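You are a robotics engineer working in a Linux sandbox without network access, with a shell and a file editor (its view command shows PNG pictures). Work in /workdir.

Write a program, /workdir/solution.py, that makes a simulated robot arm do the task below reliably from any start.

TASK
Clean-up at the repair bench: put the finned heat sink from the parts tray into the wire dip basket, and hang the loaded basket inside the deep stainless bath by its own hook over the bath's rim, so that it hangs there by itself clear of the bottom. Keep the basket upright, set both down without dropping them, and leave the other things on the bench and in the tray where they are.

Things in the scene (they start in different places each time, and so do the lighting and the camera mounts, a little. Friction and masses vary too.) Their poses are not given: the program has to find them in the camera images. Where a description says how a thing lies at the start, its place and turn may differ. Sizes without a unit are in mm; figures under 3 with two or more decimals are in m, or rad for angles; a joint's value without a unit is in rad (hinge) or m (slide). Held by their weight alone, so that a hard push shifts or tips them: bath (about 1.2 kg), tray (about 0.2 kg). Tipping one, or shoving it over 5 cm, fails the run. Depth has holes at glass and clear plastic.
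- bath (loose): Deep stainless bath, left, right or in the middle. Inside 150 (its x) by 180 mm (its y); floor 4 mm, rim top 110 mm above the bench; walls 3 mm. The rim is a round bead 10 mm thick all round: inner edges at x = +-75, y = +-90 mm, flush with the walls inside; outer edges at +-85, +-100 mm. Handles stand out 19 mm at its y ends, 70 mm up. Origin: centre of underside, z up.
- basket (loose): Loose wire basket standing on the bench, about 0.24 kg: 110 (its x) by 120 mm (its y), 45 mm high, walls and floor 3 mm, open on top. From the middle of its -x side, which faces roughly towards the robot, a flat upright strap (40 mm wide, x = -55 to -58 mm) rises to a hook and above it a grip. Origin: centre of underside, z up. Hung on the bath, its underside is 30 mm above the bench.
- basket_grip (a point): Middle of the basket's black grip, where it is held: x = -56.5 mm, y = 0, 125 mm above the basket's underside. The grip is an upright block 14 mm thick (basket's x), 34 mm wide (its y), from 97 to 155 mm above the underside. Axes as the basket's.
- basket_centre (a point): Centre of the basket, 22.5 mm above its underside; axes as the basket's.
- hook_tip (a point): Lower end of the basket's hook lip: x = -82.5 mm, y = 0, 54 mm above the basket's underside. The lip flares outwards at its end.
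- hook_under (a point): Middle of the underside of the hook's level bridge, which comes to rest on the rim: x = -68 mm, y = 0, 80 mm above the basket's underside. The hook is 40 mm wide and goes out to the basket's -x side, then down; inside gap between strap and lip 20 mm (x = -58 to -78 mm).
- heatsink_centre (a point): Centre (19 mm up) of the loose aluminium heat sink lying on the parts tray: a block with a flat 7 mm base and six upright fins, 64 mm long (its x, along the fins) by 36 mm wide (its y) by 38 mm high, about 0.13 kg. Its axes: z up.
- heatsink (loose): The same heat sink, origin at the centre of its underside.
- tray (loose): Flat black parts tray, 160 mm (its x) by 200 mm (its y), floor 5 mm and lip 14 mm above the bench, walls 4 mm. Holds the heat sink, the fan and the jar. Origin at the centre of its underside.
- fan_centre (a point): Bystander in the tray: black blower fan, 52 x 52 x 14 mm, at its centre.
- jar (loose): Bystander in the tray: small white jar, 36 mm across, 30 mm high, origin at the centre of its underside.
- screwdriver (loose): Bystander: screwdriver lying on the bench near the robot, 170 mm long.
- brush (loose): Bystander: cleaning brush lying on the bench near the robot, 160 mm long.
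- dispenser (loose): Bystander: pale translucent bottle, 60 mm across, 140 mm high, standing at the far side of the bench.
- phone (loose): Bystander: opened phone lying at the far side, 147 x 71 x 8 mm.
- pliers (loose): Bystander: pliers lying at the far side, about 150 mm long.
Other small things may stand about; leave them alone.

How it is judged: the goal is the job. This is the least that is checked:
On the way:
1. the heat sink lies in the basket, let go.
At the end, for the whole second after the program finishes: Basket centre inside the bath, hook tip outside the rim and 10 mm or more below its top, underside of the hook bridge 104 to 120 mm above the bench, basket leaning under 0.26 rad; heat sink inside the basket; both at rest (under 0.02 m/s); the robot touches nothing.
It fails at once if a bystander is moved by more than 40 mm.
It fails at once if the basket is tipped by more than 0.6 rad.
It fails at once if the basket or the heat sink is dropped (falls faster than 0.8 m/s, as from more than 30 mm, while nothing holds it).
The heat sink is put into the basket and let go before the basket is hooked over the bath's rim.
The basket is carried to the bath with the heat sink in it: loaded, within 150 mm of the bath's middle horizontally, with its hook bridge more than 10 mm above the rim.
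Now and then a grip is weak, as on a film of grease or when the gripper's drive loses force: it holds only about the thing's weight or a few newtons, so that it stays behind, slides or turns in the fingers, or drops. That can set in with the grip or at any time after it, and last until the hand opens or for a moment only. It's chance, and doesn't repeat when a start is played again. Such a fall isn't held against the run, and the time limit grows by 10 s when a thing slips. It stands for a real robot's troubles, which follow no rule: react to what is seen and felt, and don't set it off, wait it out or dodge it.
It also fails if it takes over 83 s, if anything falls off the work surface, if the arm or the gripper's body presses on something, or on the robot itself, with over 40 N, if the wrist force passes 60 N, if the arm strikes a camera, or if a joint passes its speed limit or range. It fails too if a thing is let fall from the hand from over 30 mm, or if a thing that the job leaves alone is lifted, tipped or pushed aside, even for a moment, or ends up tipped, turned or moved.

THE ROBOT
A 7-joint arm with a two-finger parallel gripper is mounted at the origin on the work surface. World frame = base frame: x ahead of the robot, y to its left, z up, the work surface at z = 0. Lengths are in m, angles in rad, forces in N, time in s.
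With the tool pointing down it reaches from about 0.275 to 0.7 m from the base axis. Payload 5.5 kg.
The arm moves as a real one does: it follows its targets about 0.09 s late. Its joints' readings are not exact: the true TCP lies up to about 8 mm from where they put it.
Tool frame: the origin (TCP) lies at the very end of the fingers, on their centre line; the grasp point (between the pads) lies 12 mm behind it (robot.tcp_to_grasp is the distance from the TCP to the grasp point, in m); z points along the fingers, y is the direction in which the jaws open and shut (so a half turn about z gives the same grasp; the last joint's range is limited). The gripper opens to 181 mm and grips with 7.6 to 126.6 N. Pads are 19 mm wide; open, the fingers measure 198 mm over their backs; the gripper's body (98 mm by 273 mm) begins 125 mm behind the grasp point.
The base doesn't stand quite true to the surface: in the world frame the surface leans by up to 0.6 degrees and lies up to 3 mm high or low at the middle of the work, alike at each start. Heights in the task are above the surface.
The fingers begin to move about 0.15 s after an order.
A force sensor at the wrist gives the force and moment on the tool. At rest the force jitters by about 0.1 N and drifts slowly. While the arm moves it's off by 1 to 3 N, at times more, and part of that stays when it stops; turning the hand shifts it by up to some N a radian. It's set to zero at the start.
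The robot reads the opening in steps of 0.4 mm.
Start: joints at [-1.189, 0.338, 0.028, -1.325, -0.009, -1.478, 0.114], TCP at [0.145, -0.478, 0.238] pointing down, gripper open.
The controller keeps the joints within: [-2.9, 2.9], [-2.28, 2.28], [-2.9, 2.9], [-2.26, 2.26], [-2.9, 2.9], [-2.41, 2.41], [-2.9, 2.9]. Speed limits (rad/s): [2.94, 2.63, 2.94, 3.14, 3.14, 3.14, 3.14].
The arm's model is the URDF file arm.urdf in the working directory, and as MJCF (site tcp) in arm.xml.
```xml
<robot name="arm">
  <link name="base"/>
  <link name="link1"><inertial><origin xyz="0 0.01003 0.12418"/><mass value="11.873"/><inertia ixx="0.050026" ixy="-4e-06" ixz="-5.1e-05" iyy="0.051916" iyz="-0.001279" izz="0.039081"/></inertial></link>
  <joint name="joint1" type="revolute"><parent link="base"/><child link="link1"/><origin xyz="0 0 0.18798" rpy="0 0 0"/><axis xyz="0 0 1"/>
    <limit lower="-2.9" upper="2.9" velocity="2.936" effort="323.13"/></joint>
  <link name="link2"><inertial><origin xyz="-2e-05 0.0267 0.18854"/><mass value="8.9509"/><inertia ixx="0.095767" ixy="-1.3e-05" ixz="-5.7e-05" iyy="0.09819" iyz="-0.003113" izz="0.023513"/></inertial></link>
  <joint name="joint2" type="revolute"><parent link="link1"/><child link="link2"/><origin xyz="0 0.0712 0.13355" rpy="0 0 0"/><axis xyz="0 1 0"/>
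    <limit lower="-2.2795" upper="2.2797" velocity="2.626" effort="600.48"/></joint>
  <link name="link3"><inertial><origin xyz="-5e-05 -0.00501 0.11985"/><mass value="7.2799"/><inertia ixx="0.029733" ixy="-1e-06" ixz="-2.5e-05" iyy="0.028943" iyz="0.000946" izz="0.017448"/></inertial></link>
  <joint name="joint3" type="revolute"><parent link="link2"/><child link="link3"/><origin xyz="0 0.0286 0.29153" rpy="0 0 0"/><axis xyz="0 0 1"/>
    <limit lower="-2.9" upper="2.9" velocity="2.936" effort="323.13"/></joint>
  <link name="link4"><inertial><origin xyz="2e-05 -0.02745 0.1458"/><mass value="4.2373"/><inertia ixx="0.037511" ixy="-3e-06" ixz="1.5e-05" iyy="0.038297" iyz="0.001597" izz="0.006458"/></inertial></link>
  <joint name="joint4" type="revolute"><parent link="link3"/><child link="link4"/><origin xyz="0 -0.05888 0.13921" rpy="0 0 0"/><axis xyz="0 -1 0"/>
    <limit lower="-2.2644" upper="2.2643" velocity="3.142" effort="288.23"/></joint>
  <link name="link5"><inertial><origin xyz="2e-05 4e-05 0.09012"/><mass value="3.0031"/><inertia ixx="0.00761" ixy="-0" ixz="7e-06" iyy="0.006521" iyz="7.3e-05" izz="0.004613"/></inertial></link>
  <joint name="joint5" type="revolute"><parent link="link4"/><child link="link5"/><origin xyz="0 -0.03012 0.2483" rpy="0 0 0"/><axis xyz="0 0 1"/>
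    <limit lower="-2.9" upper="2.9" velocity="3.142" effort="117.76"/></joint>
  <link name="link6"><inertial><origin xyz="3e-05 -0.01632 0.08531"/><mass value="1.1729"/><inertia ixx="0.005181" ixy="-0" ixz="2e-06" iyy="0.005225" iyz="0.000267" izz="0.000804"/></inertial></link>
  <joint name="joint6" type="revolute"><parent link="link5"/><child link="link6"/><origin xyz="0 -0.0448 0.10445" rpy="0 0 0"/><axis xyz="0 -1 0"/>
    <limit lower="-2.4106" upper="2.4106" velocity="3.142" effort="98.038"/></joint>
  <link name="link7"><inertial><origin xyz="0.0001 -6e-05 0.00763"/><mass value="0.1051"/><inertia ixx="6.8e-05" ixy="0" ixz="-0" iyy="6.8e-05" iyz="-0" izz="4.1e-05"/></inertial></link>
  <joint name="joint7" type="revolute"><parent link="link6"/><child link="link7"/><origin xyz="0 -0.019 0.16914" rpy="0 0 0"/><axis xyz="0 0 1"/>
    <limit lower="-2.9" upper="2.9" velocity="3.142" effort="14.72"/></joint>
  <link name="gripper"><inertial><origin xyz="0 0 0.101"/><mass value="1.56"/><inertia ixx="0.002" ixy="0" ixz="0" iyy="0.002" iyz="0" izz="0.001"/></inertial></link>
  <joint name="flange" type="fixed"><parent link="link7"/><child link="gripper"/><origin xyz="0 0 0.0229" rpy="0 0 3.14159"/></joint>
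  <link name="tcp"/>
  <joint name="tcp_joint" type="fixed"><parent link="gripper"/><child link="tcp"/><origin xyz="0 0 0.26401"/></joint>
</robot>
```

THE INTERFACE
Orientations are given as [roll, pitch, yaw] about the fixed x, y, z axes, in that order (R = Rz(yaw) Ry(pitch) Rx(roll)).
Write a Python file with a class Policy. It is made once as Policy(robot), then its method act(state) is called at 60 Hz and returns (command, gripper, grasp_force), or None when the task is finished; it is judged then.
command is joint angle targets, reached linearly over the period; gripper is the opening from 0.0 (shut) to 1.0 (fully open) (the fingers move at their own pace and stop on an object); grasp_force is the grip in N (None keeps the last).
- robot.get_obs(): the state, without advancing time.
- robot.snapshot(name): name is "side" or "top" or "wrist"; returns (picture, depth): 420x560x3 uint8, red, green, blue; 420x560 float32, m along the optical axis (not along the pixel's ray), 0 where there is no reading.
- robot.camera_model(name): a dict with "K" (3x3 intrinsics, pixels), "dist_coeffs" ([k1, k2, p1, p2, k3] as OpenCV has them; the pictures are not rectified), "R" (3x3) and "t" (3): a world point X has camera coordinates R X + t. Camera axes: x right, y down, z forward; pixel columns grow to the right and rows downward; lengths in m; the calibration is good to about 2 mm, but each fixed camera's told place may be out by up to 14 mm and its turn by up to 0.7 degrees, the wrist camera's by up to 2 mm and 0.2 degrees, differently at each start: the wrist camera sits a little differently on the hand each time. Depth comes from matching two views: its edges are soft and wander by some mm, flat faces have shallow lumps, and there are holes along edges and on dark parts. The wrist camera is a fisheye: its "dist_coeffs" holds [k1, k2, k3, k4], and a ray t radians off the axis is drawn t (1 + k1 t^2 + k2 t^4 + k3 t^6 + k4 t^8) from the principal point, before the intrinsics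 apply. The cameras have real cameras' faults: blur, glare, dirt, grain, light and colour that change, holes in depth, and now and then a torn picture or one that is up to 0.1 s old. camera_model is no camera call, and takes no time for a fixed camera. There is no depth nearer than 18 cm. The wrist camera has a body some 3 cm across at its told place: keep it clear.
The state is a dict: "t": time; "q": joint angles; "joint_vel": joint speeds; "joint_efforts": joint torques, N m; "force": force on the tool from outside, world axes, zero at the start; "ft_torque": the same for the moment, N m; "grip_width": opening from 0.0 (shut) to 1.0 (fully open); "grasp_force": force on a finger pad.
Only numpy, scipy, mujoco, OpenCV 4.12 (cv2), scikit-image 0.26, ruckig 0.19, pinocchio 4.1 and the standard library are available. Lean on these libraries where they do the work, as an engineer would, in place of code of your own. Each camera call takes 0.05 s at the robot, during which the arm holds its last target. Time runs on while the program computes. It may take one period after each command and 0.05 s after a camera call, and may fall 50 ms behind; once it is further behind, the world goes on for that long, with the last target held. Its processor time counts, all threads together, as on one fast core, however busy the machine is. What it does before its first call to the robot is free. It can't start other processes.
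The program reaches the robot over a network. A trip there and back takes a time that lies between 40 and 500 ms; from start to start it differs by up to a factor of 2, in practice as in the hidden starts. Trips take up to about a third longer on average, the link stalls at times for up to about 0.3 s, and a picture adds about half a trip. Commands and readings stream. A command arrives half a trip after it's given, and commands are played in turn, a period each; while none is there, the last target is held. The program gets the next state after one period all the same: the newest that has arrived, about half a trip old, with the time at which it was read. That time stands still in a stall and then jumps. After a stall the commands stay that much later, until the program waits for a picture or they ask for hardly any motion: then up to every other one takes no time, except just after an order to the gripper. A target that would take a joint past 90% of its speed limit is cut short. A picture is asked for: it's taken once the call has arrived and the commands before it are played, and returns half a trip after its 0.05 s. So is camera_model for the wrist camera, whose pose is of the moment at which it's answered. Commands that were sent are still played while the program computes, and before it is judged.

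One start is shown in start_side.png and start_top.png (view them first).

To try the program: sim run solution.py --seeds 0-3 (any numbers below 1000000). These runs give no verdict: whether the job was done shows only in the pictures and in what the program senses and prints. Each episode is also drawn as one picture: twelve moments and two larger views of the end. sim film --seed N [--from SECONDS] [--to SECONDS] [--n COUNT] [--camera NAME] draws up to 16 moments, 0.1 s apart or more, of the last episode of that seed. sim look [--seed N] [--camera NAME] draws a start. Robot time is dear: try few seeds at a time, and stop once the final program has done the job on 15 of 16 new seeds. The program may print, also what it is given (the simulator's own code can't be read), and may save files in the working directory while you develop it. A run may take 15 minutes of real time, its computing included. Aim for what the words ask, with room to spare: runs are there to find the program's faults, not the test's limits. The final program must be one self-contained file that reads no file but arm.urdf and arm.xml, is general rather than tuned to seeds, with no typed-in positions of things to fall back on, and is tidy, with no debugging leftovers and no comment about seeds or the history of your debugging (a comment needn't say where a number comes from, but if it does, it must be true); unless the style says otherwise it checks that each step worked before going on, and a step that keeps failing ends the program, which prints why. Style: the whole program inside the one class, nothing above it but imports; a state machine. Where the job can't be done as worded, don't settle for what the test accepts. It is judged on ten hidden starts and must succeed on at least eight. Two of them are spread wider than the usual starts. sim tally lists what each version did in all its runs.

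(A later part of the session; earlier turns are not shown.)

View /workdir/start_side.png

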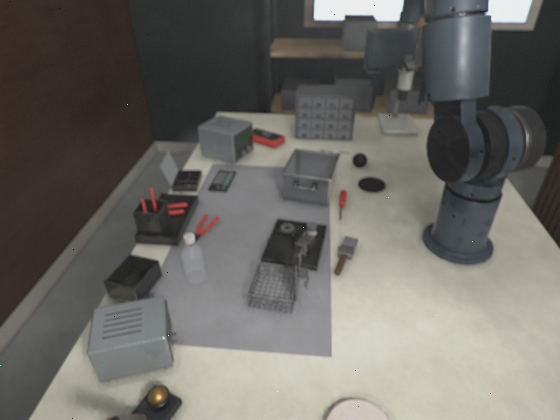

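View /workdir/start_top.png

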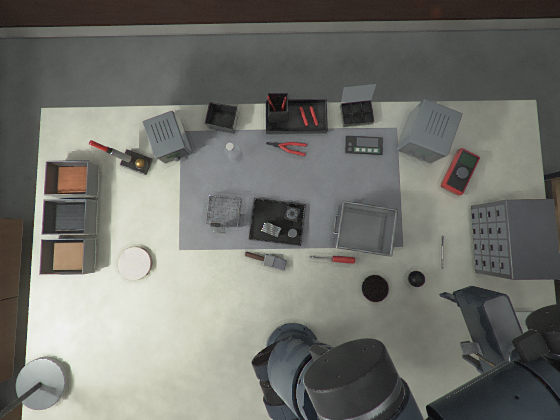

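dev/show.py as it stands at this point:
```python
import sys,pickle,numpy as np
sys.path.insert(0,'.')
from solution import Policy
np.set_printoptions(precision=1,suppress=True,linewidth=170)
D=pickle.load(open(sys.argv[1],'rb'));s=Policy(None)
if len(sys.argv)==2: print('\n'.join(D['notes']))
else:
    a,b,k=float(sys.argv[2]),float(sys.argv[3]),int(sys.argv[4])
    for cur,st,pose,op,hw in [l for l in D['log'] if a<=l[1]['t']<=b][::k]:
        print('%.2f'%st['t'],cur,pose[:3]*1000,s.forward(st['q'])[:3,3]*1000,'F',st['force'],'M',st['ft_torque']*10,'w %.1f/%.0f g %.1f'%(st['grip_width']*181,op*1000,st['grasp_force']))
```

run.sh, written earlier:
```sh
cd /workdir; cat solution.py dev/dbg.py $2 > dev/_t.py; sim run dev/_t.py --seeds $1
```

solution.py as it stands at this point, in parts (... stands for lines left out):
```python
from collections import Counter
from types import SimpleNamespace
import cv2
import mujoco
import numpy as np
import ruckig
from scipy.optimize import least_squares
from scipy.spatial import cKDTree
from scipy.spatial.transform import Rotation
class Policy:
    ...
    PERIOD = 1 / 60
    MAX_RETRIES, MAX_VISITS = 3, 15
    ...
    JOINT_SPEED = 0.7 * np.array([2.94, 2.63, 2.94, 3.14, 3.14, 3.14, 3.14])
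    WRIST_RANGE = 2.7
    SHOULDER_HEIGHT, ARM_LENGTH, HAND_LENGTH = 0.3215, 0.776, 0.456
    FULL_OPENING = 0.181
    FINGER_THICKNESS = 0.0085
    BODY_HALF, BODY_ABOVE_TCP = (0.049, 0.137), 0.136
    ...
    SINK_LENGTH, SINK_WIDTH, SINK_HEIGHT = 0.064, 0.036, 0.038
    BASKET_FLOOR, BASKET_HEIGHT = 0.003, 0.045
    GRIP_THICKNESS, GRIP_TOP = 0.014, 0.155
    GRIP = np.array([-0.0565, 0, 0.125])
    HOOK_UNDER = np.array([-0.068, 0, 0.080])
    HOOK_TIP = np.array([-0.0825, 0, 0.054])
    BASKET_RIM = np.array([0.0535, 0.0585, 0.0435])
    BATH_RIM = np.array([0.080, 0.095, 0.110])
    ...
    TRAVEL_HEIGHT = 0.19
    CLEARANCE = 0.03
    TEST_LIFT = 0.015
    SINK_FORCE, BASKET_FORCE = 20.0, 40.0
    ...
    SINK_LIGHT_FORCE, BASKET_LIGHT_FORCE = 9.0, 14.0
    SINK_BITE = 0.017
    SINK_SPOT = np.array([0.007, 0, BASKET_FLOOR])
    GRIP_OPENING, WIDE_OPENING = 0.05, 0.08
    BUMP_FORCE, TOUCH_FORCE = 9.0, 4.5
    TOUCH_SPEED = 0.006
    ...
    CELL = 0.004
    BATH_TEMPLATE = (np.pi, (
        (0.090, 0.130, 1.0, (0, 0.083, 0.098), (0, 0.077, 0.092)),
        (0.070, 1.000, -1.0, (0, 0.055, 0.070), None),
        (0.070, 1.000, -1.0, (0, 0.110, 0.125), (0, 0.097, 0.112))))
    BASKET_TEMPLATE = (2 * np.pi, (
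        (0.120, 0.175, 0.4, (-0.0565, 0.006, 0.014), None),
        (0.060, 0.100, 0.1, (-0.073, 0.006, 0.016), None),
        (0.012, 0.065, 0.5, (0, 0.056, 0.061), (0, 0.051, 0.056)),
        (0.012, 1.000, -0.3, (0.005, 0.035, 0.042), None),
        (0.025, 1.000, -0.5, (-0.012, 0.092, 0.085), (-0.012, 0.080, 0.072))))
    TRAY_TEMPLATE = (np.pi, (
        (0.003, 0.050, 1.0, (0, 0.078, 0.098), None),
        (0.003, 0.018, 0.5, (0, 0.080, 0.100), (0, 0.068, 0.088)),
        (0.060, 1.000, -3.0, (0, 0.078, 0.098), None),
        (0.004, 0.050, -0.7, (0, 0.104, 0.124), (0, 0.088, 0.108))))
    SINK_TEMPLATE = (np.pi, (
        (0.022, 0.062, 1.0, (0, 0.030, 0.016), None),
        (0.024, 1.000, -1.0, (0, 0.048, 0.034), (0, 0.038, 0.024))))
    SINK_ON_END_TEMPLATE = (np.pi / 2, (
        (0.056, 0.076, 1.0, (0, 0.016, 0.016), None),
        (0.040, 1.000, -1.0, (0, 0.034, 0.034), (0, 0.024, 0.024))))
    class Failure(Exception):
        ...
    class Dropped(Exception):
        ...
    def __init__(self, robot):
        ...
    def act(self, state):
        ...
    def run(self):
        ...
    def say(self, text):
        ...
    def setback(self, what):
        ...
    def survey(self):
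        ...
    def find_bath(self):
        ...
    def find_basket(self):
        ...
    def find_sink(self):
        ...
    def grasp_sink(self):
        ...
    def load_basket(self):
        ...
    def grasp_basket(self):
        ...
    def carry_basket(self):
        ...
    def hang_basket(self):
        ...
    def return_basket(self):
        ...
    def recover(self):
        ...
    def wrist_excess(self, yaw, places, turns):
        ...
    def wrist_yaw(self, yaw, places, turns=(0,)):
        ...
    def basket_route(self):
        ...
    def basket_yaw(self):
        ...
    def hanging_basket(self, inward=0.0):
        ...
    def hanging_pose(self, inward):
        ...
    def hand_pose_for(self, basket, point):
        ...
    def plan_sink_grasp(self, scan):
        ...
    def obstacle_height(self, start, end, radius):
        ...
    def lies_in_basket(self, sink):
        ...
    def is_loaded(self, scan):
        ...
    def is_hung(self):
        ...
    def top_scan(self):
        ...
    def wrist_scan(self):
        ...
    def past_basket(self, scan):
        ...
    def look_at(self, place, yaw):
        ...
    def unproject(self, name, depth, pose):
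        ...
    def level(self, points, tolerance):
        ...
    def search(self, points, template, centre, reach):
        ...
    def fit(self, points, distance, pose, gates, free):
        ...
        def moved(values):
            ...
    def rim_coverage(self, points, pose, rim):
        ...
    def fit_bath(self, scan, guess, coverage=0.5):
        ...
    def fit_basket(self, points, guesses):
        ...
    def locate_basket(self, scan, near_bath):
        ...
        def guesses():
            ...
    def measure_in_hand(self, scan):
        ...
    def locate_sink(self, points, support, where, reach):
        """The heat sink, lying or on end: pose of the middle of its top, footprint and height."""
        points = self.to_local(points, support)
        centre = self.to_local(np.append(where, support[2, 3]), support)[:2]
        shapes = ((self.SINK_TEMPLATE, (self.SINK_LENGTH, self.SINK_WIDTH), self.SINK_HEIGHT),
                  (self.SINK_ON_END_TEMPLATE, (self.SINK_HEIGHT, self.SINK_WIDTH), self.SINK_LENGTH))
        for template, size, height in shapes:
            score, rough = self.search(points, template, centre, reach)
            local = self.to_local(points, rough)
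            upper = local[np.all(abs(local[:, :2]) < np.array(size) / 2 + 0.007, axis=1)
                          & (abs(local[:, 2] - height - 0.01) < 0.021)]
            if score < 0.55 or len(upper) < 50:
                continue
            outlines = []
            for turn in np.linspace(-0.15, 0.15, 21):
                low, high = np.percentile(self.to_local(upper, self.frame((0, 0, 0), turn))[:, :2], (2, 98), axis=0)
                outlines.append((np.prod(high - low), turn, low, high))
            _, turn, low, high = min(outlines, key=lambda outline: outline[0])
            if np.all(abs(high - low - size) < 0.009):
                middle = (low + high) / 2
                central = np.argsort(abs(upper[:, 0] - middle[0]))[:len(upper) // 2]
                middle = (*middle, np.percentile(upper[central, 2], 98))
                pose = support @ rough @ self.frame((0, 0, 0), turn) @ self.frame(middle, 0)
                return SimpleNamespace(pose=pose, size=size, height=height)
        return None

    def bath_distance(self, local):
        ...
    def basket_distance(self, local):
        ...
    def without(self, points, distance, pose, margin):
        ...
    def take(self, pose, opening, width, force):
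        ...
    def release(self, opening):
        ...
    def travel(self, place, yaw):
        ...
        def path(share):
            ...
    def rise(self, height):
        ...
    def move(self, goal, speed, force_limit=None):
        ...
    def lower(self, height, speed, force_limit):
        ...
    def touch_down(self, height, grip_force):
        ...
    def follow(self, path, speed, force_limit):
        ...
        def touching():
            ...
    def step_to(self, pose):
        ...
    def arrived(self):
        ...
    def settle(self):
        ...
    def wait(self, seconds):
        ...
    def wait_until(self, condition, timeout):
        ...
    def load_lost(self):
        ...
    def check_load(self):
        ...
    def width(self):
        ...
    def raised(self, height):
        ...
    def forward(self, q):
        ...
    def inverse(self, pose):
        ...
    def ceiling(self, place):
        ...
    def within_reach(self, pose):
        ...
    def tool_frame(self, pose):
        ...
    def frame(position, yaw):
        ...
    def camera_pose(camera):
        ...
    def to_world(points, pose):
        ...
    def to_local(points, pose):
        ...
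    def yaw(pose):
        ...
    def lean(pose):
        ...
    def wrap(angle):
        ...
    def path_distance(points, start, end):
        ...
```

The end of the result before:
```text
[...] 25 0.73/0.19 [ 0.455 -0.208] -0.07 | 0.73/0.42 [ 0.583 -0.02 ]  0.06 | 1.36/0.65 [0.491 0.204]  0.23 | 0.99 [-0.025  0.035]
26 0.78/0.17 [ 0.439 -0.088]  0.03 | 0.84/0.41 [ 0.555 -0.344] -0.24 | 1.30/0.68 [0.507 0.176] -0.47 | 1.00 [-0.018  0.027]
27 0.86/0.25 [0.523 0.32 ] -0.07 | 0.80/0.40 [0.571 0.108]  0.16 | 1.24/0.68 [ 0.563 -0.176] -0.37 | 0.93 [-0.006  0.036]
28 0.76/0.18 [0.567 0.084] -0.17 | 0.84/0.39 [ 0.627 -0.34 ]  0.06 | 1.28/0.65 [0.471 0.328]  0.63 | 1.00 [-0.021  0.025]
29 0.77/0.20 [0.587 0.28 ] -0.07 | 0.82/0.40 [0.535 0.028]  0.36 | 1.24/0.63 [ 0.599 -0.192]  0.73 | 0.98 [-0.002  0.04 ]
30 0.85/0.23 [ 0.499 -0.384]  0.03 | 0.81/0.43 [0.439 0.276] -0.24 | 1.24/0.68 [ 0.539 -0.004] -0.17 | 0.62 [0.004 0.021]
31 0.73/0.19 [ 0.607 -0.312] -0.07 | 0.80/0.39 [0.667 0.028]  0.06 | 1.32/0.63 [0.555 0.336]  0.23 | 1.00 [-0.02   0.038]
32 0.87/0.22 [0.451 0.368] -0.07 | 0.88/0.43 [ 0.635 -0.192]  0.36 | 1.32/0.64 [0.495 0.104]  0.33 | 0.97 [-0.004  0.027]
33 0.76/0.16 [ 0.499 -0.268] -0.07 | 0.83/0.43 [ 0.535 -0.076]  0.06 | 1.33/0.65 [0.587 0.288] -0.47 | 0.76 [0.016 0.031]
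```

```bash
cd /workdir; sed -i 's/if score < 0.55 or/if score < 0.65 or/' solution.py; bash dev/run.sh 10-17 | grep -v -e drawn -e printed:
```

```text
seed 10: ran (50.31 s, 1.63 s of it while the program computed)
  peaks (forces smoothed over 0.04 s; joint_speed as a share of its limit): {'wrist_N': 19.89, 'joint_speed': 0.64}
    [ 13.2 s] the heat sink slides in the fingers
    final: tip [-92.5   1.5  84.9] bridge [-74.4   1.5 108.5] lean 0.146 bath moved [ 1.1 -1.7]
    [ 48.8 s] done: the loaded basket hangs on the rim
    survey@0.0 find_bath@0.0 find_basket@2.8 find_sink@5.2 grasp_sink@7.9 find_sink@14.7 grasp_sink@17.2 load_basket@22.2 find_basket@29.1 grasp_basket@32.6 carry_basket@37.5 hang_basket@40.3 find_basket@46.8 data/r_222410.pkl
seed 11: ran (46.43 s, 1.6 s of it while the program computed)
  peaks (forces smoothed over 0.04 s; joint_speed as a share of its limit): {'wrist_N': 20.44, 'joint_speed': 0.53}
    final: tip [-92.8  -0.4  85.1] bridge [-74.7  -0.3 108.7] lean 0.145 bath moved [2.5 0.3]
    [ 44.9 s] done: the loaded basket hangs on the rim
    survey@0.0 find_bath@0.0 find_basket@4.6 find_sink@7.7 grasp_sink@10.2 load_basket@15.9 find_basket@23.6 grasp_basket@27.3 carry_basket@32.3 hang_basket@36.2 find_basket@42.9 data/r_213854.pkl
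seed 12: ran (40.93 s, 1.64 s of it while the program computed)
  peaks (forces smoothed over 0.04 s; joint_speed as a share of its limit): {'wrist_N': 17.91, 'joint_speed': 0.51}
    final: tip [-92.6  -3.8  85.2] bridge [-74.4  -3.7 108.7] lean 0.152 bath moved [-0.9 -0.1]
    [ 39.4 s] done: the loaded basket hangs on the rim
    survey@0.0 find_bath@0.0 find_basket@2.9 find_sink@5.4 grasp_sink@7.7 load_basket@12.8 find_basket@19.8 grasp_basket@23.3 carry_basket@27.9 hang_basket@30.8 find_basket@37.3 data/r_197857.pkl
seed 13: ran (43.18 s, 1.57 s of it while the program computed)
  peaks (forces smoothed over 0.04 s; joint_speed as a share of its limit): {'wrist_N': 21.59, 'joint_speed': 0.63}
    final: tip [-92.8   0.7  85.2] bridge [-74.6   0.8 108.7] lean 0.151 bath moved [1.2 2.4]
    [ 41.6 s] done: the loaded basket hangs on the rim
    survey@0.0 find_bath@0.0 find_basket@2.9 find_sink@5.0 grasp_sink@8.1 load_basket@13.2 find_basket@20.8 grasp_basket@24.6 carry_basket@29.6 hang_basket@32.4 find_basket@39.5 data/r_150263.pkl
seed 14: ran (42.11 s, 1.52 s of it while the program computed)
  peaks (forces smoothed over 0.04 s; joint_speed as a share of its limit): {'wrist_N': 16.53, 'joint_speed': 0.5}
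    final: tip [-93.   -0.4  85.1] bridge [-74.8  -0.5 108.6] lean 0.152 bath moved [0.1 0.1]
    [ 40.6 s] done: the loaded basket hangs on the rim
    survey@0.0 find_bath@0.0 find_basket@3.2 find_sink@5.5 grasp_sink@7.8 load_basket@12.7 find_basket@21.7 grasp_basket@25.2 carry_basket@29.9 hang_basket@32.5 find_basket@38.8 data/r_117156.pkl
seed 15: ran (44.09 s, 1.56 s of it while the program computed)
  peaks (forces smoothed over 0.04 s; joint_speed as a share of its limit): {'wrist_N': 19.12, 'joint_speed': 0.62}
    final: tip [-92.9  -0.2  85.5] bridge [-74.6  -0.3 109. ] lean 0.153 bath moved [-1.7 -1. ]
    [ 42.6 s] done: the loaded basket hangs on the rim
    survey@0.0 find_bath@0.0 find_basket@4.2 find_sink@7.2 grasp_sink@10.0 load_basket@15.2 find_basket@22.1 grasp_basket@25.6 carry_basket@30.3 hang_basket@34.1 find_basket@40.8 data/r_210794.pkl
seed 16: ran (40.93 s, 1.65 s of it while the program computed)
  peaks (forces smoothed over 0.04 s; joint_speed as a share of its limit): {'wrist_N': 27.05, 'joint_speed': 0.62}
    final: tip [-92.3   0.3  85.1] bridge [-74.2   0.3 108.7] lean 0.146 bath moved [-0.1  0.7]
    [ 39.4 s] done: the loaded basket hangs on the rim
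    survey@0.0 find_bath@0.0 find_basket@2.8 find_sink@5.4 grasp_sink@7.9 load_basket@13.2 find_basket@20.1 grasp_basket@23.5 carry_basket@28.2 hang_basket@31.0 find_basket@37.5 data/r_283740.pkl
seed 17: ran (57.13 s, 1.94 s of it while the program computed)
  peaks (forces smoothed over 0.04 s; joint_speed as a share of its limit): {'wrist_N': 28.18, 'joint_speed': 0.5}
    [ 31.4 s] the basket slides in the fingers
    final: tip [-92.6   0.1  85. ] bridge [-7.440e+01  1.000e-01  1.085e+02] lean 0.15 bath moved [-1.1 -0.9]
    [ 55.5 s] done: the loaded basket hangs on the rim
    survey@0.0 find_bath@0.0 find_basket@4.3 find_sink@7.3 grasp_sink@9.7 load_basket@15.4 find_basket@22.5 grasp_basket@26.1 find_basket@34.6 grasp_basket@37.1 carry_basket@42.5 hang_basket@46.5 find_basket@53.5 data/r_206219.pkl
8 run
```

```bash
cd /workdir; cat > dev/dips.py <<'E'
import sys,pickle,glob,numpy as np
for f in sys.argv[1:]:
    D=pickle.load(open(f,'rb'));o=[];last=None
    for cur,st,pose,op,hw in D['log']:
        if hw is None: last=None;continue
        g=round(st['grasp_force'])
        if last is None: t0=st['t'];o.append('|hold@%.1f'%t0)
        if g not in(20,40,9,14,12,15,13) and g!=last and len(o)<30: o.append('%.1f:%d'%(st['t']-t0,g))
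        last=g
    print(f,' '.join(o),[n for n in D['notes'] if 'inhand' in n and abs(float(n.split()[2]))>.002])
E
python dev/dips.py data/r_*; sim film --seed 16 --from 35.5 --to 38.5 --n 12 --camera wrist; ls -t pics | head -3
```

```text
data/r_086478.pkl |hold@14.3 |hold@32.7 []
data/r_117156.pkl |hold@11.8 |hold@29.0 []
data/r_147337.pkl |hold@13.5 7.8:8 |hold@31.4 []
data/r_150263.pkl |hold@12.2 |hold@28.6 []
data/r_189202.pkl |hold@11.9 0.0:11 0.1:8 1.0:8 |hold@21.1 |hold@36.5 []
data/r_197857.pkl |hold@11.8 |hold@27.1 ['31.2 inhand 0.0023930576415310822 grip [  0.295   0.602 -14.545] hook [  4.181 -11.647  30.088] 0.085']
data/r_201051.pkl |hold@11.0 |hold@26.4 []
data/r_206219.pkl |hold@14.3 |hold@30.3 0.7:25 0.7:22 0.8:21 |hold@41.4 ['31.4 inhand 0.006398834149084672 grip [ 1.0330e+00 -7.0000e-03 -1.0438e+01] hook [ 1.117 11.763 34.492] 0.006']
data/r_210794.pkl |hold@14.3 |hold@29.4 []
data/r_213854.pkl |hold@14.8 |hold@31.2 []
data/r_222410.pkl |hold@12.1 0.1:8 0.1:7 0.1:6 |hold@21.3 5.3:10 |hold@36.6 []
data/r_240217.pkl |hold@13.6 5.6:8 |hold@29.5 []
data/r_264739.pkl |hold@12.8 1.6:19 |hold@28.9 0.1:23 0.1:17 0.1:10 0.1:6 0.1:5 |hold@37.8 ['29.9 inhand 0.012708362199333988 grip [ 0.784  0.494 -4.295] hook [ 0.49  12.397 40.599] 0.01']
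data/r_276092.pkl |hold@13.1 |hold@29.4 []
data/r_283740.pkl |hold@12.2 |hold@27.3 []
data/r_947968.pkl |hold@13.2 |hold@28.8 []
data/r_964162.pkl |hold@11.9 |hold@27.8 []
picture: /workdir/pics/part_0_16.png
part_0_16.png
film_54_17.png
film_54_16.png
```

View /workdir/pics/part_0_16.png

View /workdir/pics/film_54_16.png

```bash
cd /workdir; python dev/show.py data/r_197857.pkl | tail -16;  python dev/show.py data/r_197857.pkl 27 37.3 12; python dev/show.py data/r_206219.pkl 30.2 34.6 10
```

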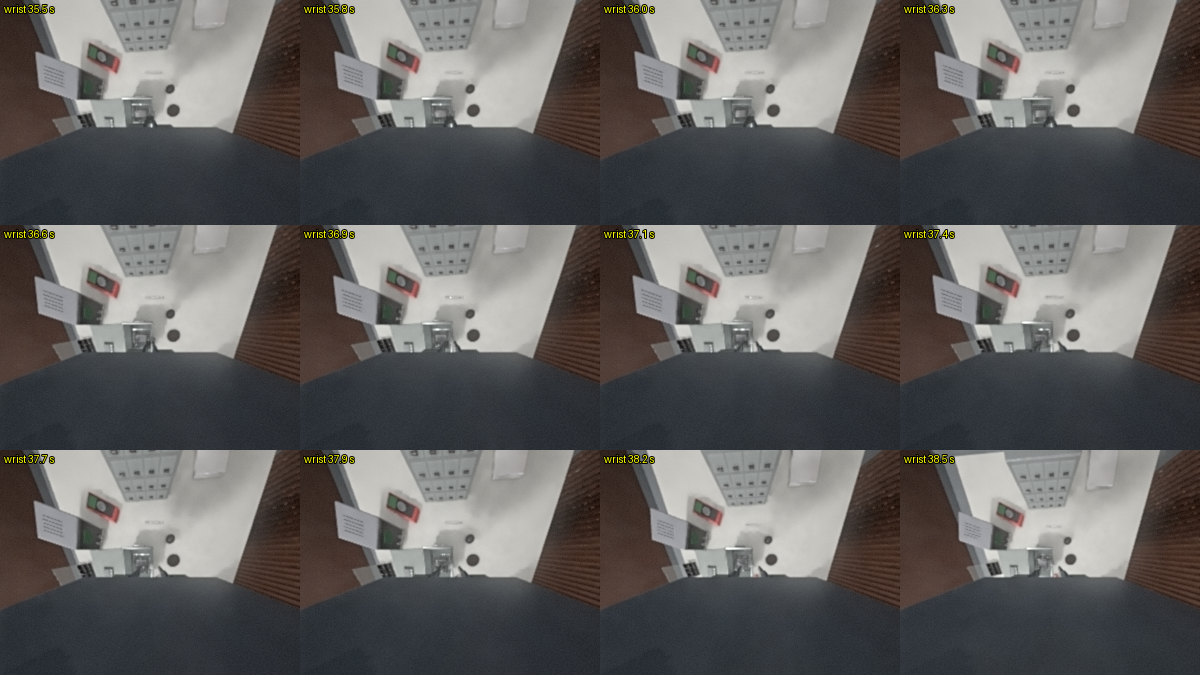

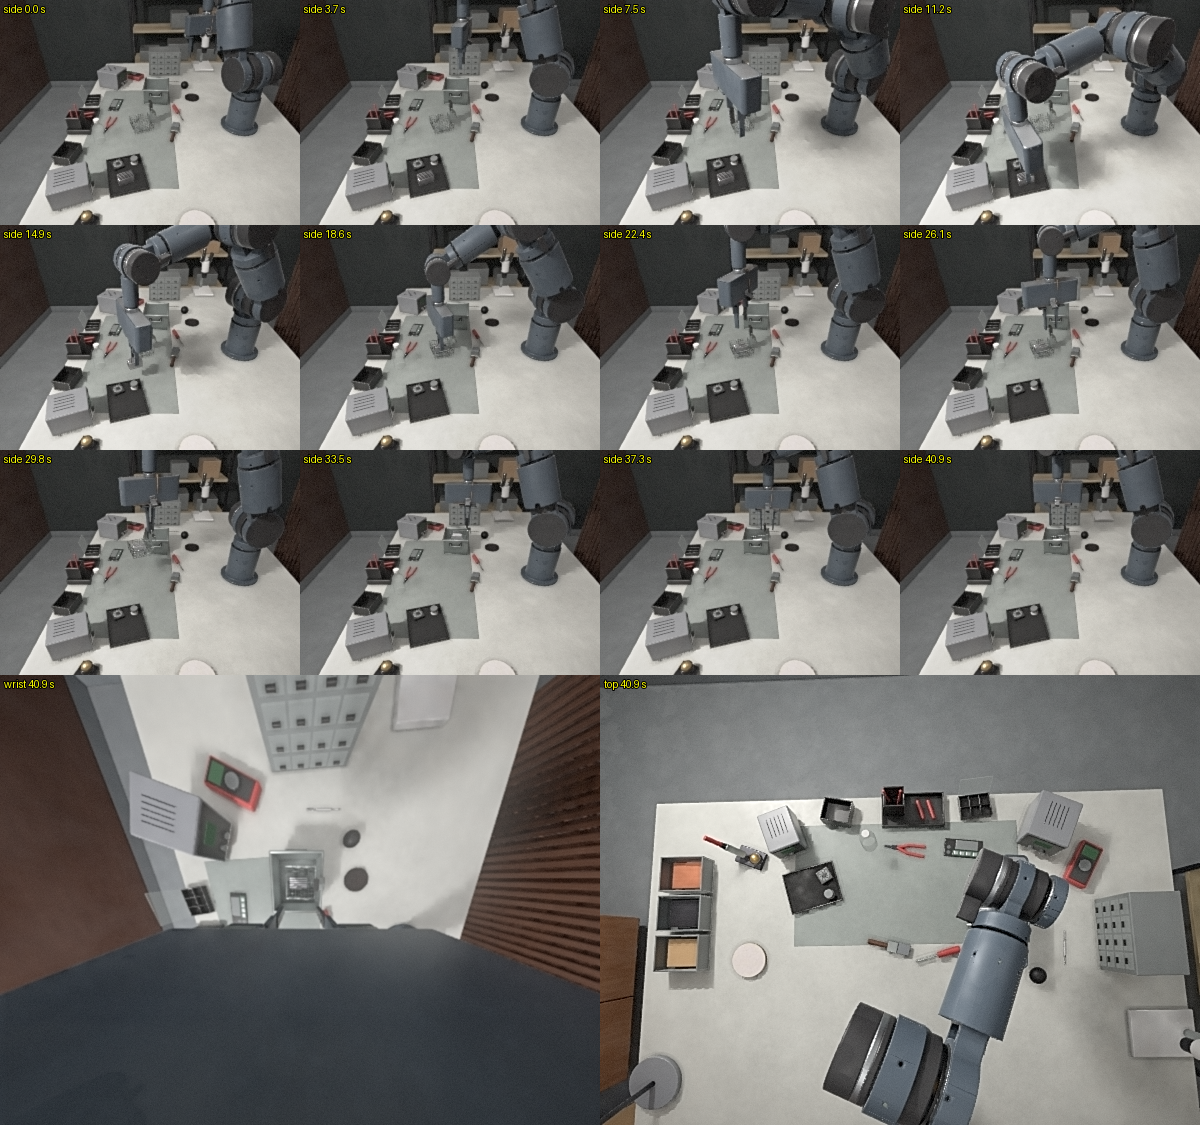

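```text
19.3 lower 0.006 True 3.774
23.3 search 5 0.734 [0.537 0.064] -0.042
23.3 cover basket 1.0 [537.687  63.46   -1.701] -0.023 0.005
23.3 search 2 1.0 [0.004 0.   ] -0.071
26.5 lower 0.06 False 0.0
27.9 cover basket 0.75 [536.543  63.319  13.476] -0.027 0.009
27.9 inhand 8.350010180660679e-05 grip [ -1.283  -0.335 -16.842] hook [ -1.006 -12.176  28.068] 0.009
31.2 cover basket 0.771 [ 550.492 -275.97   154.684] -0.15 0.085
31.2 inhand 0.0023930576415310822 grip [  0.295   0.602 -14.545] hook [  4.181 -11.647  30.088] 0.085
31.2 search 2 1.0 [ 0.008 -0.004] -0.071
31.2 cover bath 0.562 [ 5.48864e+02 -2.85480e+02 -4.49000e-01] -0.147 0.006
34.3 lower 0.03 False 0.0
35.8 lower 0.006 True 4.31
39.4 cover bath 0.875 [ 5.49292e+02 -2.86433e+02  3.90000e-02] -0.148 0.005
39.4 cover basket 0.917 [ 529.915 -286.433   19.432] -0.137 0.157
39.4 search 2 1.0 [ 0.008 -0.004] -0.071
27.01 grasp_basket [481.6  65.1 107. ] [481.4  65.3 106.5] F [ 2.9  0.2 -3.4] M [-0.1  3.  -0.6] w 13.8/0 g 40.0
27.22 grasp_basket [481.6  65.1 109. ] [481.4  65.5 106.5] F [ 2.5  0.4 -3.2] M [-0.5  3.1 -0.6] w 13.8/0 g 40.0
27.43 grasp_basket [481.6  65.1 118.4] [481.2  65.5 106.5] F [ 3.9  0.8 -3.2] M [ 0.4  0.6 -0.5] w 13.8/0 g 40.0
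27.62 grasp_basket [481.6  65.1 122. ] [478.6  64.8 114.3] F [ 2.4  0.7 -4.2] M [-0.1  3.  -0.4] w 13.8/0 g 40.0
28.08 carry_basket [481.6  65.1 122.1] [481.2  65.5 122. ] F [ 2.5  0.4 -3.6] M [-0.1  3.2 -0.5] w 13.8/0 g 40.0
28.29 carry_basket [481.6  65.1 136. ] [482.1  65.7 122.6] F [ 3.3  0.4 -3.7] M [ 0.1  2.4 -0.5] w 13.8/0 g 40.0
28.49 carry_basket [481.6  65.1 173.7] [479.6  65.1 130.7] F [ 2.   0.5 -5.8] M [-0.1  4.  -0.5] w 13.8/0 g 40.0
28.69 carry_basket [481.6  65.1 213.7] [481.1  65.4 167.7] F [ 2.3  1.8 -4.6] M [-0.   3.  -0.4] w 13.8/0 g 40.0
28.88 carry_basket [481.6  65.1 251.2] [481.5  65.5 206.9] F [ 2.3  0.9 -3.1] M [-0.1  3.2 -0.5] w 13.8/0 g 40.0
29.07 carry_basket [481.6  65.1 264.9] [481.8  65.6 244.3] F [ 3.   0.3 -2.5] M [-0.3  3.3 -0.5] w 13.8/0 g 40.0
29.28 carry_basket [481.8  61.8 265. ] [482.7  65.8 264.7] F [ 3.5  0.3 -2.4] M [-0.1  2.9 -0.5] w 13.8/0 g 40.0
29.49 carry_basket [483.   30.3 265. ] [482.   64.2 265. ] F [ 2.   1.9 -3.9] M [ 2.4  3.7 -0.3] w 13.8/0 g 40.0
29.69 carry_basket [485.4 -27.3 265. ] [485.1  36.5 267.1] F [ 2.6  2.4 -4.2] M [ 2.9  3.4 -0.2] w 13.8/0 g 40.0
29.89 carry_basket [487.8 -87.2 265. ] [486.1 -20.7 267.6] F [ 1.8 -0.3 -2.7] M [-0.8  2.6 -0.5] w 13.8/0 g 40.0
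30.07 carry_basket [ 490.3 -147.2  265. ] [486.3 -73.9 268.2] F [ 2.9  0.6 -3.9] M [-0.2  3.3 -0.5] w 13.8/0 g 40.0
30.29 carry_basket [ 492.7 -207.1  265. ] [ 488.2 -129.4  267. ] F [ 2.4  2.2 -5.5] M [ 2.8  3.7 -0.4] w 13.8/0 g 40.0
30.48 carry_basket [ 494.8 -258.5  265. ] [ 491.1 -180.9  268.7] F [ 1.5  0.7 -3. ] M [-0.   3.  -0.4] w 13.8/0 g 40.0
30.68 carry_basket [ 495.6 -277.4  265. ] [ 493.  -239.8  267.9] F [ 3.3 -0.9 -3.9] M [-1.9  3.4 -0.6] w 13.8/0 g 40.0
30.89 hang_basket [ 495.6 -277.8  265. ] [ 494.2 -275.3  266. ] F [ 2.7 -1.8 -4.5] M [-2.7  3.1 -0.6] w 13.8/0 g 40.0
31.40 hang_basket [ 495.3 -277.9  263.6] [ 495.2 -278.7  266.3] F [ 2.5  0.1 -3.5] M [ 0.1  3.1 -0.5] w 13.8/0 g 40.0
31.60 hang_basket [ 492.9 -278.2  249.4] [ 495.2 -278.7  265.4] F [ 2.5  0.  -3.8] M [ 0.2  3.1 -0.5] w 13.8/0 g 40.0
31.80 hang_basket [ 489.5 -278.7  229.7] [ 496.8 -279.4  261.8] F [ 4.  -1.2 -1.9] M [-0.8  0.9 -0.5] w 13.8/0 g 40.0
32.01 hang_basket [ 486.2 -279.2  210. ] [ 491.9 -277.2  238.5] F [ 2.3 -0.5 -4.1] M [ 0.3  3.4 -0.5] w 13.8/0 g 40.0
32.21 hang_basket [ 482.8 -279.7  190.5] [ 489.2 -277.   219.5] F [ 3.  -0.2 -3.4] M [ 0.2  3.  -0.4] w 13.8/0 g 40.0
32.41 hang_basket [ 481.2 -279.9  181.2] [ 485.6 -277.8  199.8] F [ 3.1  0.5 -3.7] M [ 0.2  2.9 -0.5] w 13.8/0 g 40.0
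32.58 hang_basket [ 481.2 -279.9  181.1] [ 481.7 -279.2  185.3] F [ 2.4  0.7 -4.6] M [ 0.   3.9 -0.6] w 13.8/0 g 40.0
32.81 hang_basket [ 481.2 -279.9  180.7] [ 480.9 -280.2  180.9] F [ 2.6 -0.3 -3.6] M [ 0.1  3.  -0.4] w 13.8/0 g 40.0
33.01 hang_basket [ 481.2 -279.9  176.6] [ 481.1 -280.3  181.2] F [ 2.4  0.2 -3.8] M [ 0.7  3.4 -0.4] w 13.8/0 g 14.0
33.21 hang_basket [ 481.2 -279.9  170.6] [ 481.6 -280.3  179.1] F [ 2.6 -0.1 -3.7] M [ 0.3  3.5 -0.5] w 13.8/0 g 14.0
33.40 hang_basket [ 481.2 -279.9  164.6] [ 481.7 -280.1  174.7] F [ 2.4  0.2 -3.6] M [-0.3  3.4 -0.6] w 13.8/0 g 14.0
33.61 hang_basket [ 481.2 -279.9  158.6] [ 481.7 -280.1  168.1] F [ 2.5  0.1 -4.6] M [-0.1  3.3 -0.5] w 13.8/0 g 14.0
33.81 hang_basket [ 481.2 -279.9  152.6] [ 481.2 -279.9  160.5] F [ 3.  -0.3 -3.5] M [ 0.1  3.4 -0.5] w 13.8/0 g 14.0
34.01 hang_basket [ 481.2 -279.9  146.9] [ 481.2 -279.9  154.4] F [ 3.  -0.2 -3.9] M [ 0.2  3.4 -0.4] w 13.8/0 g 14.0
34.19 hang_basket [ 481.2 -279.9  145.1] [ 481.2 -279.9  148.8] F [ 3.   0.1 -3.5] M [ 0.1  3.2 -0.5] w 13.8/0 g 14.0
34.41 hang_basket [ 481.2 -279.9  145. ] [ 481.  -279.8  144.9] F [ 2.6  0.  -4. ] M [ 0.2  3.2 -0.4] w 13.8/0 g 14.0
34.61 hang_basket [ 481.2 -279.9  144.1] [ 481.2 -279.9  144.9] F [ 2.5 -0.4 -3.7] M [ 0.3  3.3 -0.4] w 13.8/0 g 14.0
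34.80 hang_basket [ 481.2 -279.9  142.9] [ 481.2 -280.2  144.5] F [ 3.2 -0.7 -3.5] M [ 0.4  3.6 -0.4] w 13.8/0 g 14.0
35.01 hang_basket [ 481.2 -279.9  141.7] [ 481.  -280.2  143.1] F [ 2.4  0.1 -3.6] M [ 0.2  3.1 -0.4] w 13.8/0 g 14.0
35.21 hang_basket [ 481.2 -279.9  140.5] [ 481.  -280.1  141.7] F [ 2.7 -0.  -3.9] M [ 0.3  3.3 -0.4] w 13.8/0 g 14.0
35.41 hang_basket [ 481.2 -279.9  139.3] [ 481.  -280.2  140.7] F [ 2.6  0.1 -3.6] M [ 0.1  3.1 -0.4] w 13.8/0 g 14.0
35.61 hang_basket [ 481.2 -279.9  138.5] [ 481.2 -280.2  139.7] F [3.1 2.4 5.5] M [ 5.4  3.7 -0.8] w 14.1/0 g 14.1
35.81 hang_basket [ 481.2 -279.9  140.4] [ 481.5 -280.4  139.3] F [ 3.2  4.2 15. ] M [10.5  4.3 -0.9] w 14.1/0 g 14.1
36.01 hang_basket [ 481.2 -279.9  140.4] [ 481.5 -280.4  139.3] F [ 3.1  4.1 15.2] M [10.5  4.3 -0.9] w 14.1/27 g 14.1
36.21 hang_basket [ 481.2 -279.9  140.4] [ 481.5 -280.4  139.3] F [ 4.3  0.6 -0.4] M [ 0.9 -1.6 -0.6] w 18.6/41 g 0.6
36.33 hang_basket [ 481.2 -279.9  140.4] [ 481.5 -280.4  139.3] F [ 3.7  0.8 -0.5] M [ 0.7 -1.  -0.5] w 27.2/55 g 0.6
36.61 hang_basket [ 481.2 -279.9  140.4] [ 480.2 -279.8  139.3] F [ 4.2  0.  -0.6] M [-0.1 -1.2 -0.5] w 44.7/69 g 0.6
36.81 hang_basket [ 481.2 -279.9  140.4] [ 479.9 -279.7  139.3] F [ 4.1 -0.3 -0.8] M [-0.2 -1.3 -0.6] w 47.3/80 g 0.6
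37.00 hang_basket [ 481.2 -279.9  140.4] [ 479.7 -279.6  139.3] F [ 2.9 -0.1  0.3] M [ 0.1  1.5 -0.5] w 59.9/80 g 0.0
37.20 hang_basket [ 481.2 -279.9  140.4] [ 480.7 -280.   140. ] F [2.8 0.1 0.5] M [ 0.1  1.4 -0.5] w 73.7/80 g 0.0
30.20 grasp_basket [ 461.1 -405.4  107.3] [ 461.2 -405.   106.8] F [0.9 0.5 2.1] M [ 0.7  1.8 -0.1] w 13.8/0 g 40.0
30.37 grasp_basket [ 461.1 -405.4  108.4] [ 461.2 -405.   106.8] F [0.8 0.4 2.4] M [ 0.6  1.9 -0.1] w 13.8/0 g 40.0
30.53 grasp_basket [ 461.1 -405.4  115.4] [ 461.2 -405.   106.8] F [1.  0.6 2.3] M [ 0.6  1.8 -0.1] w 13.8/0 g 40.0
30.68 grasp_basket [ 461.1 -405.4  121.6] [ 461.2 -405.   106.8] F [1.  0.6 2.2] M [ 0.7  1.8 -0.2] w 13.8/0 g 40.0
30.87 grasp_basket [ 461.1 -405.4  122.3] [ 458.5 -403.   111.7] F [ 0.8  0.8 -3.5] M [ 0.6  3.  -0.1] w 13.8/0 g 40.0
31.03 grasp_basket [ 461.1 -405.4  122.3] [ 461.3 -405.1  121. ] F [ 4.1 -0.2 -7. ] M [-1.1  1.1 -0.2] w 13.8/0 g 39.9
31.60 grasp_basket [ 461.1 -405.4  121.9] [ 461.6 -405.3  122.5] F [ 0.9 -0.1 -2.9] M [-0.1  1.9 -0.2] w 13.8/0 g 40.0
31.76 grasp_basket [ 461.1 -405.4  121. ] [ 461.1 -405.7  122.6] F [ 0.3 -0.2 -3.1] M [-0.2  2.2 -0.2] w 13.8/0 g 14.0
31.93 grasp_basket [ 461.1 -405.4  120. ] [ 461.1 -405.7  122.6] F [ 0.8  0.3 -3.1] M [ 0.1  1.9 -0.2] w 13.8/0 g 14.0
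32.07 grasp_basket [ 461.1 -405.4  119. ] [ 461.1 -405.7  122.6] F [ 0.8 -0.1 -3.2] M [ 0.1  1.9 -0.2] w 13.8/0 g 14.0
32.27 grasp_basket [ 461.1 -405.4  118. ] [ 462.6 -406.8  122.6] F [ 1.2  0.1 -3. ] M [-0.2  2.  -0.2] w 13.8/0 g 14.0
32.43 grasp_basket [ 461.1 -405.4  117. ] [ 462.3 -406.6  121.3] F [ 0.7  0.  -2.4] M [ 0.3  2.3 -0.1] w 13.8/0 g 14.0
32.60 grasp_basket [ 461.1 -405.4  116. ] [ 461.7 -406.1  119.8] F [ 0.9  0.1 -2.7] M [ 0.1  2.2 -0.1] w 13.8/0 g 14.0
32.76 grasp_basket [ 461.1 -405.4  115. ] [ 461.2 -405.7  117.6] F [ 0.9  0.  -3.2] M [-0.1  2.1 -0.2] w 13.8/0 g 14.0
32.93 grasp_basket [ 461.1 -405.4  114. ] [ 461.  -405.6  116. ] F [ 1.2  0.1 -2.8] M [ 0.1  2.2 -0.1] w 13.8/0 g 14.0
33.10 grasp_basket [ 461.1 -405.4  113. ] [ 461.  -405.6  114.9] F [ 0.9  0.  -2.5] M [-0.   2.  -0.1] w 13.8/0 g 14.0
33.24 grasp_basket [ 461.1 -405.4  112. ] [ 460.9 -405.5  114. ] F [ 1.1  0.3 -3.1] M [-0.1  2.  -0.2] w 13.8/0 g 14.0
33.42 grasp_basket [ 461.1 -405.4  111.2] [ 461.  -405.6  113.1] F [0.  1.2 9.5] M [ 4.6  5.1 -0.2] w 13.8/0 g 14.0
33.58 grasp_basket [ 461.1 -405.4  113.5] [ 461.  -405.7  113.1] F [-3.1  4.  28.8] M [11.  12.8 -0.1] w 13.8/0 g 14.0
33.77 grasp_basket [ 461.1 -405.4  113.7] [ 461.1 -406.1  112.8] F [-2.1  3.7 27.7] M [9.8 9.5 0.3] w 13.8/20 g 14.0
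33.92 grasp_basket [ 461.1 -405.4  113.7] [ 461.1 -406.1  112.8] F [-2.2  3.8 27.8] M [9.8 9.5 0.3] w 13.8/31 g 14.0
34.10 grasp_basket [ 461.1 -405.4  113.7] [ 461.1 -406.   112.7] F [ 0.4 -0.1  0.7] M [-0.5  0.7 -0.2] w 16.4/43 g 0.0
34.26 grasp_basket [ 461.1 -405.4  113.7] [ 461.1 -406.   112.7] F [ 0.5 -0.   0.2] M [-0.1  0.7 -0.1] w 26.8/50 g 0.0
34.42 grasp_basket [ 461.1 -405.4  113.7] [ 460.4 -405.4  112.7] F [0.5 0.2 0.3] M [-0.1  0.5 -0.2] w 38.3/50 g 0.0
34.60 find_basket [ 461.1 -405.4  113.8] [ 460.  -405.1  112.7] F [0.8 0.3 0.1] M [-0.1  0.5 -0.2] w 49.1/50 g 0.0
```

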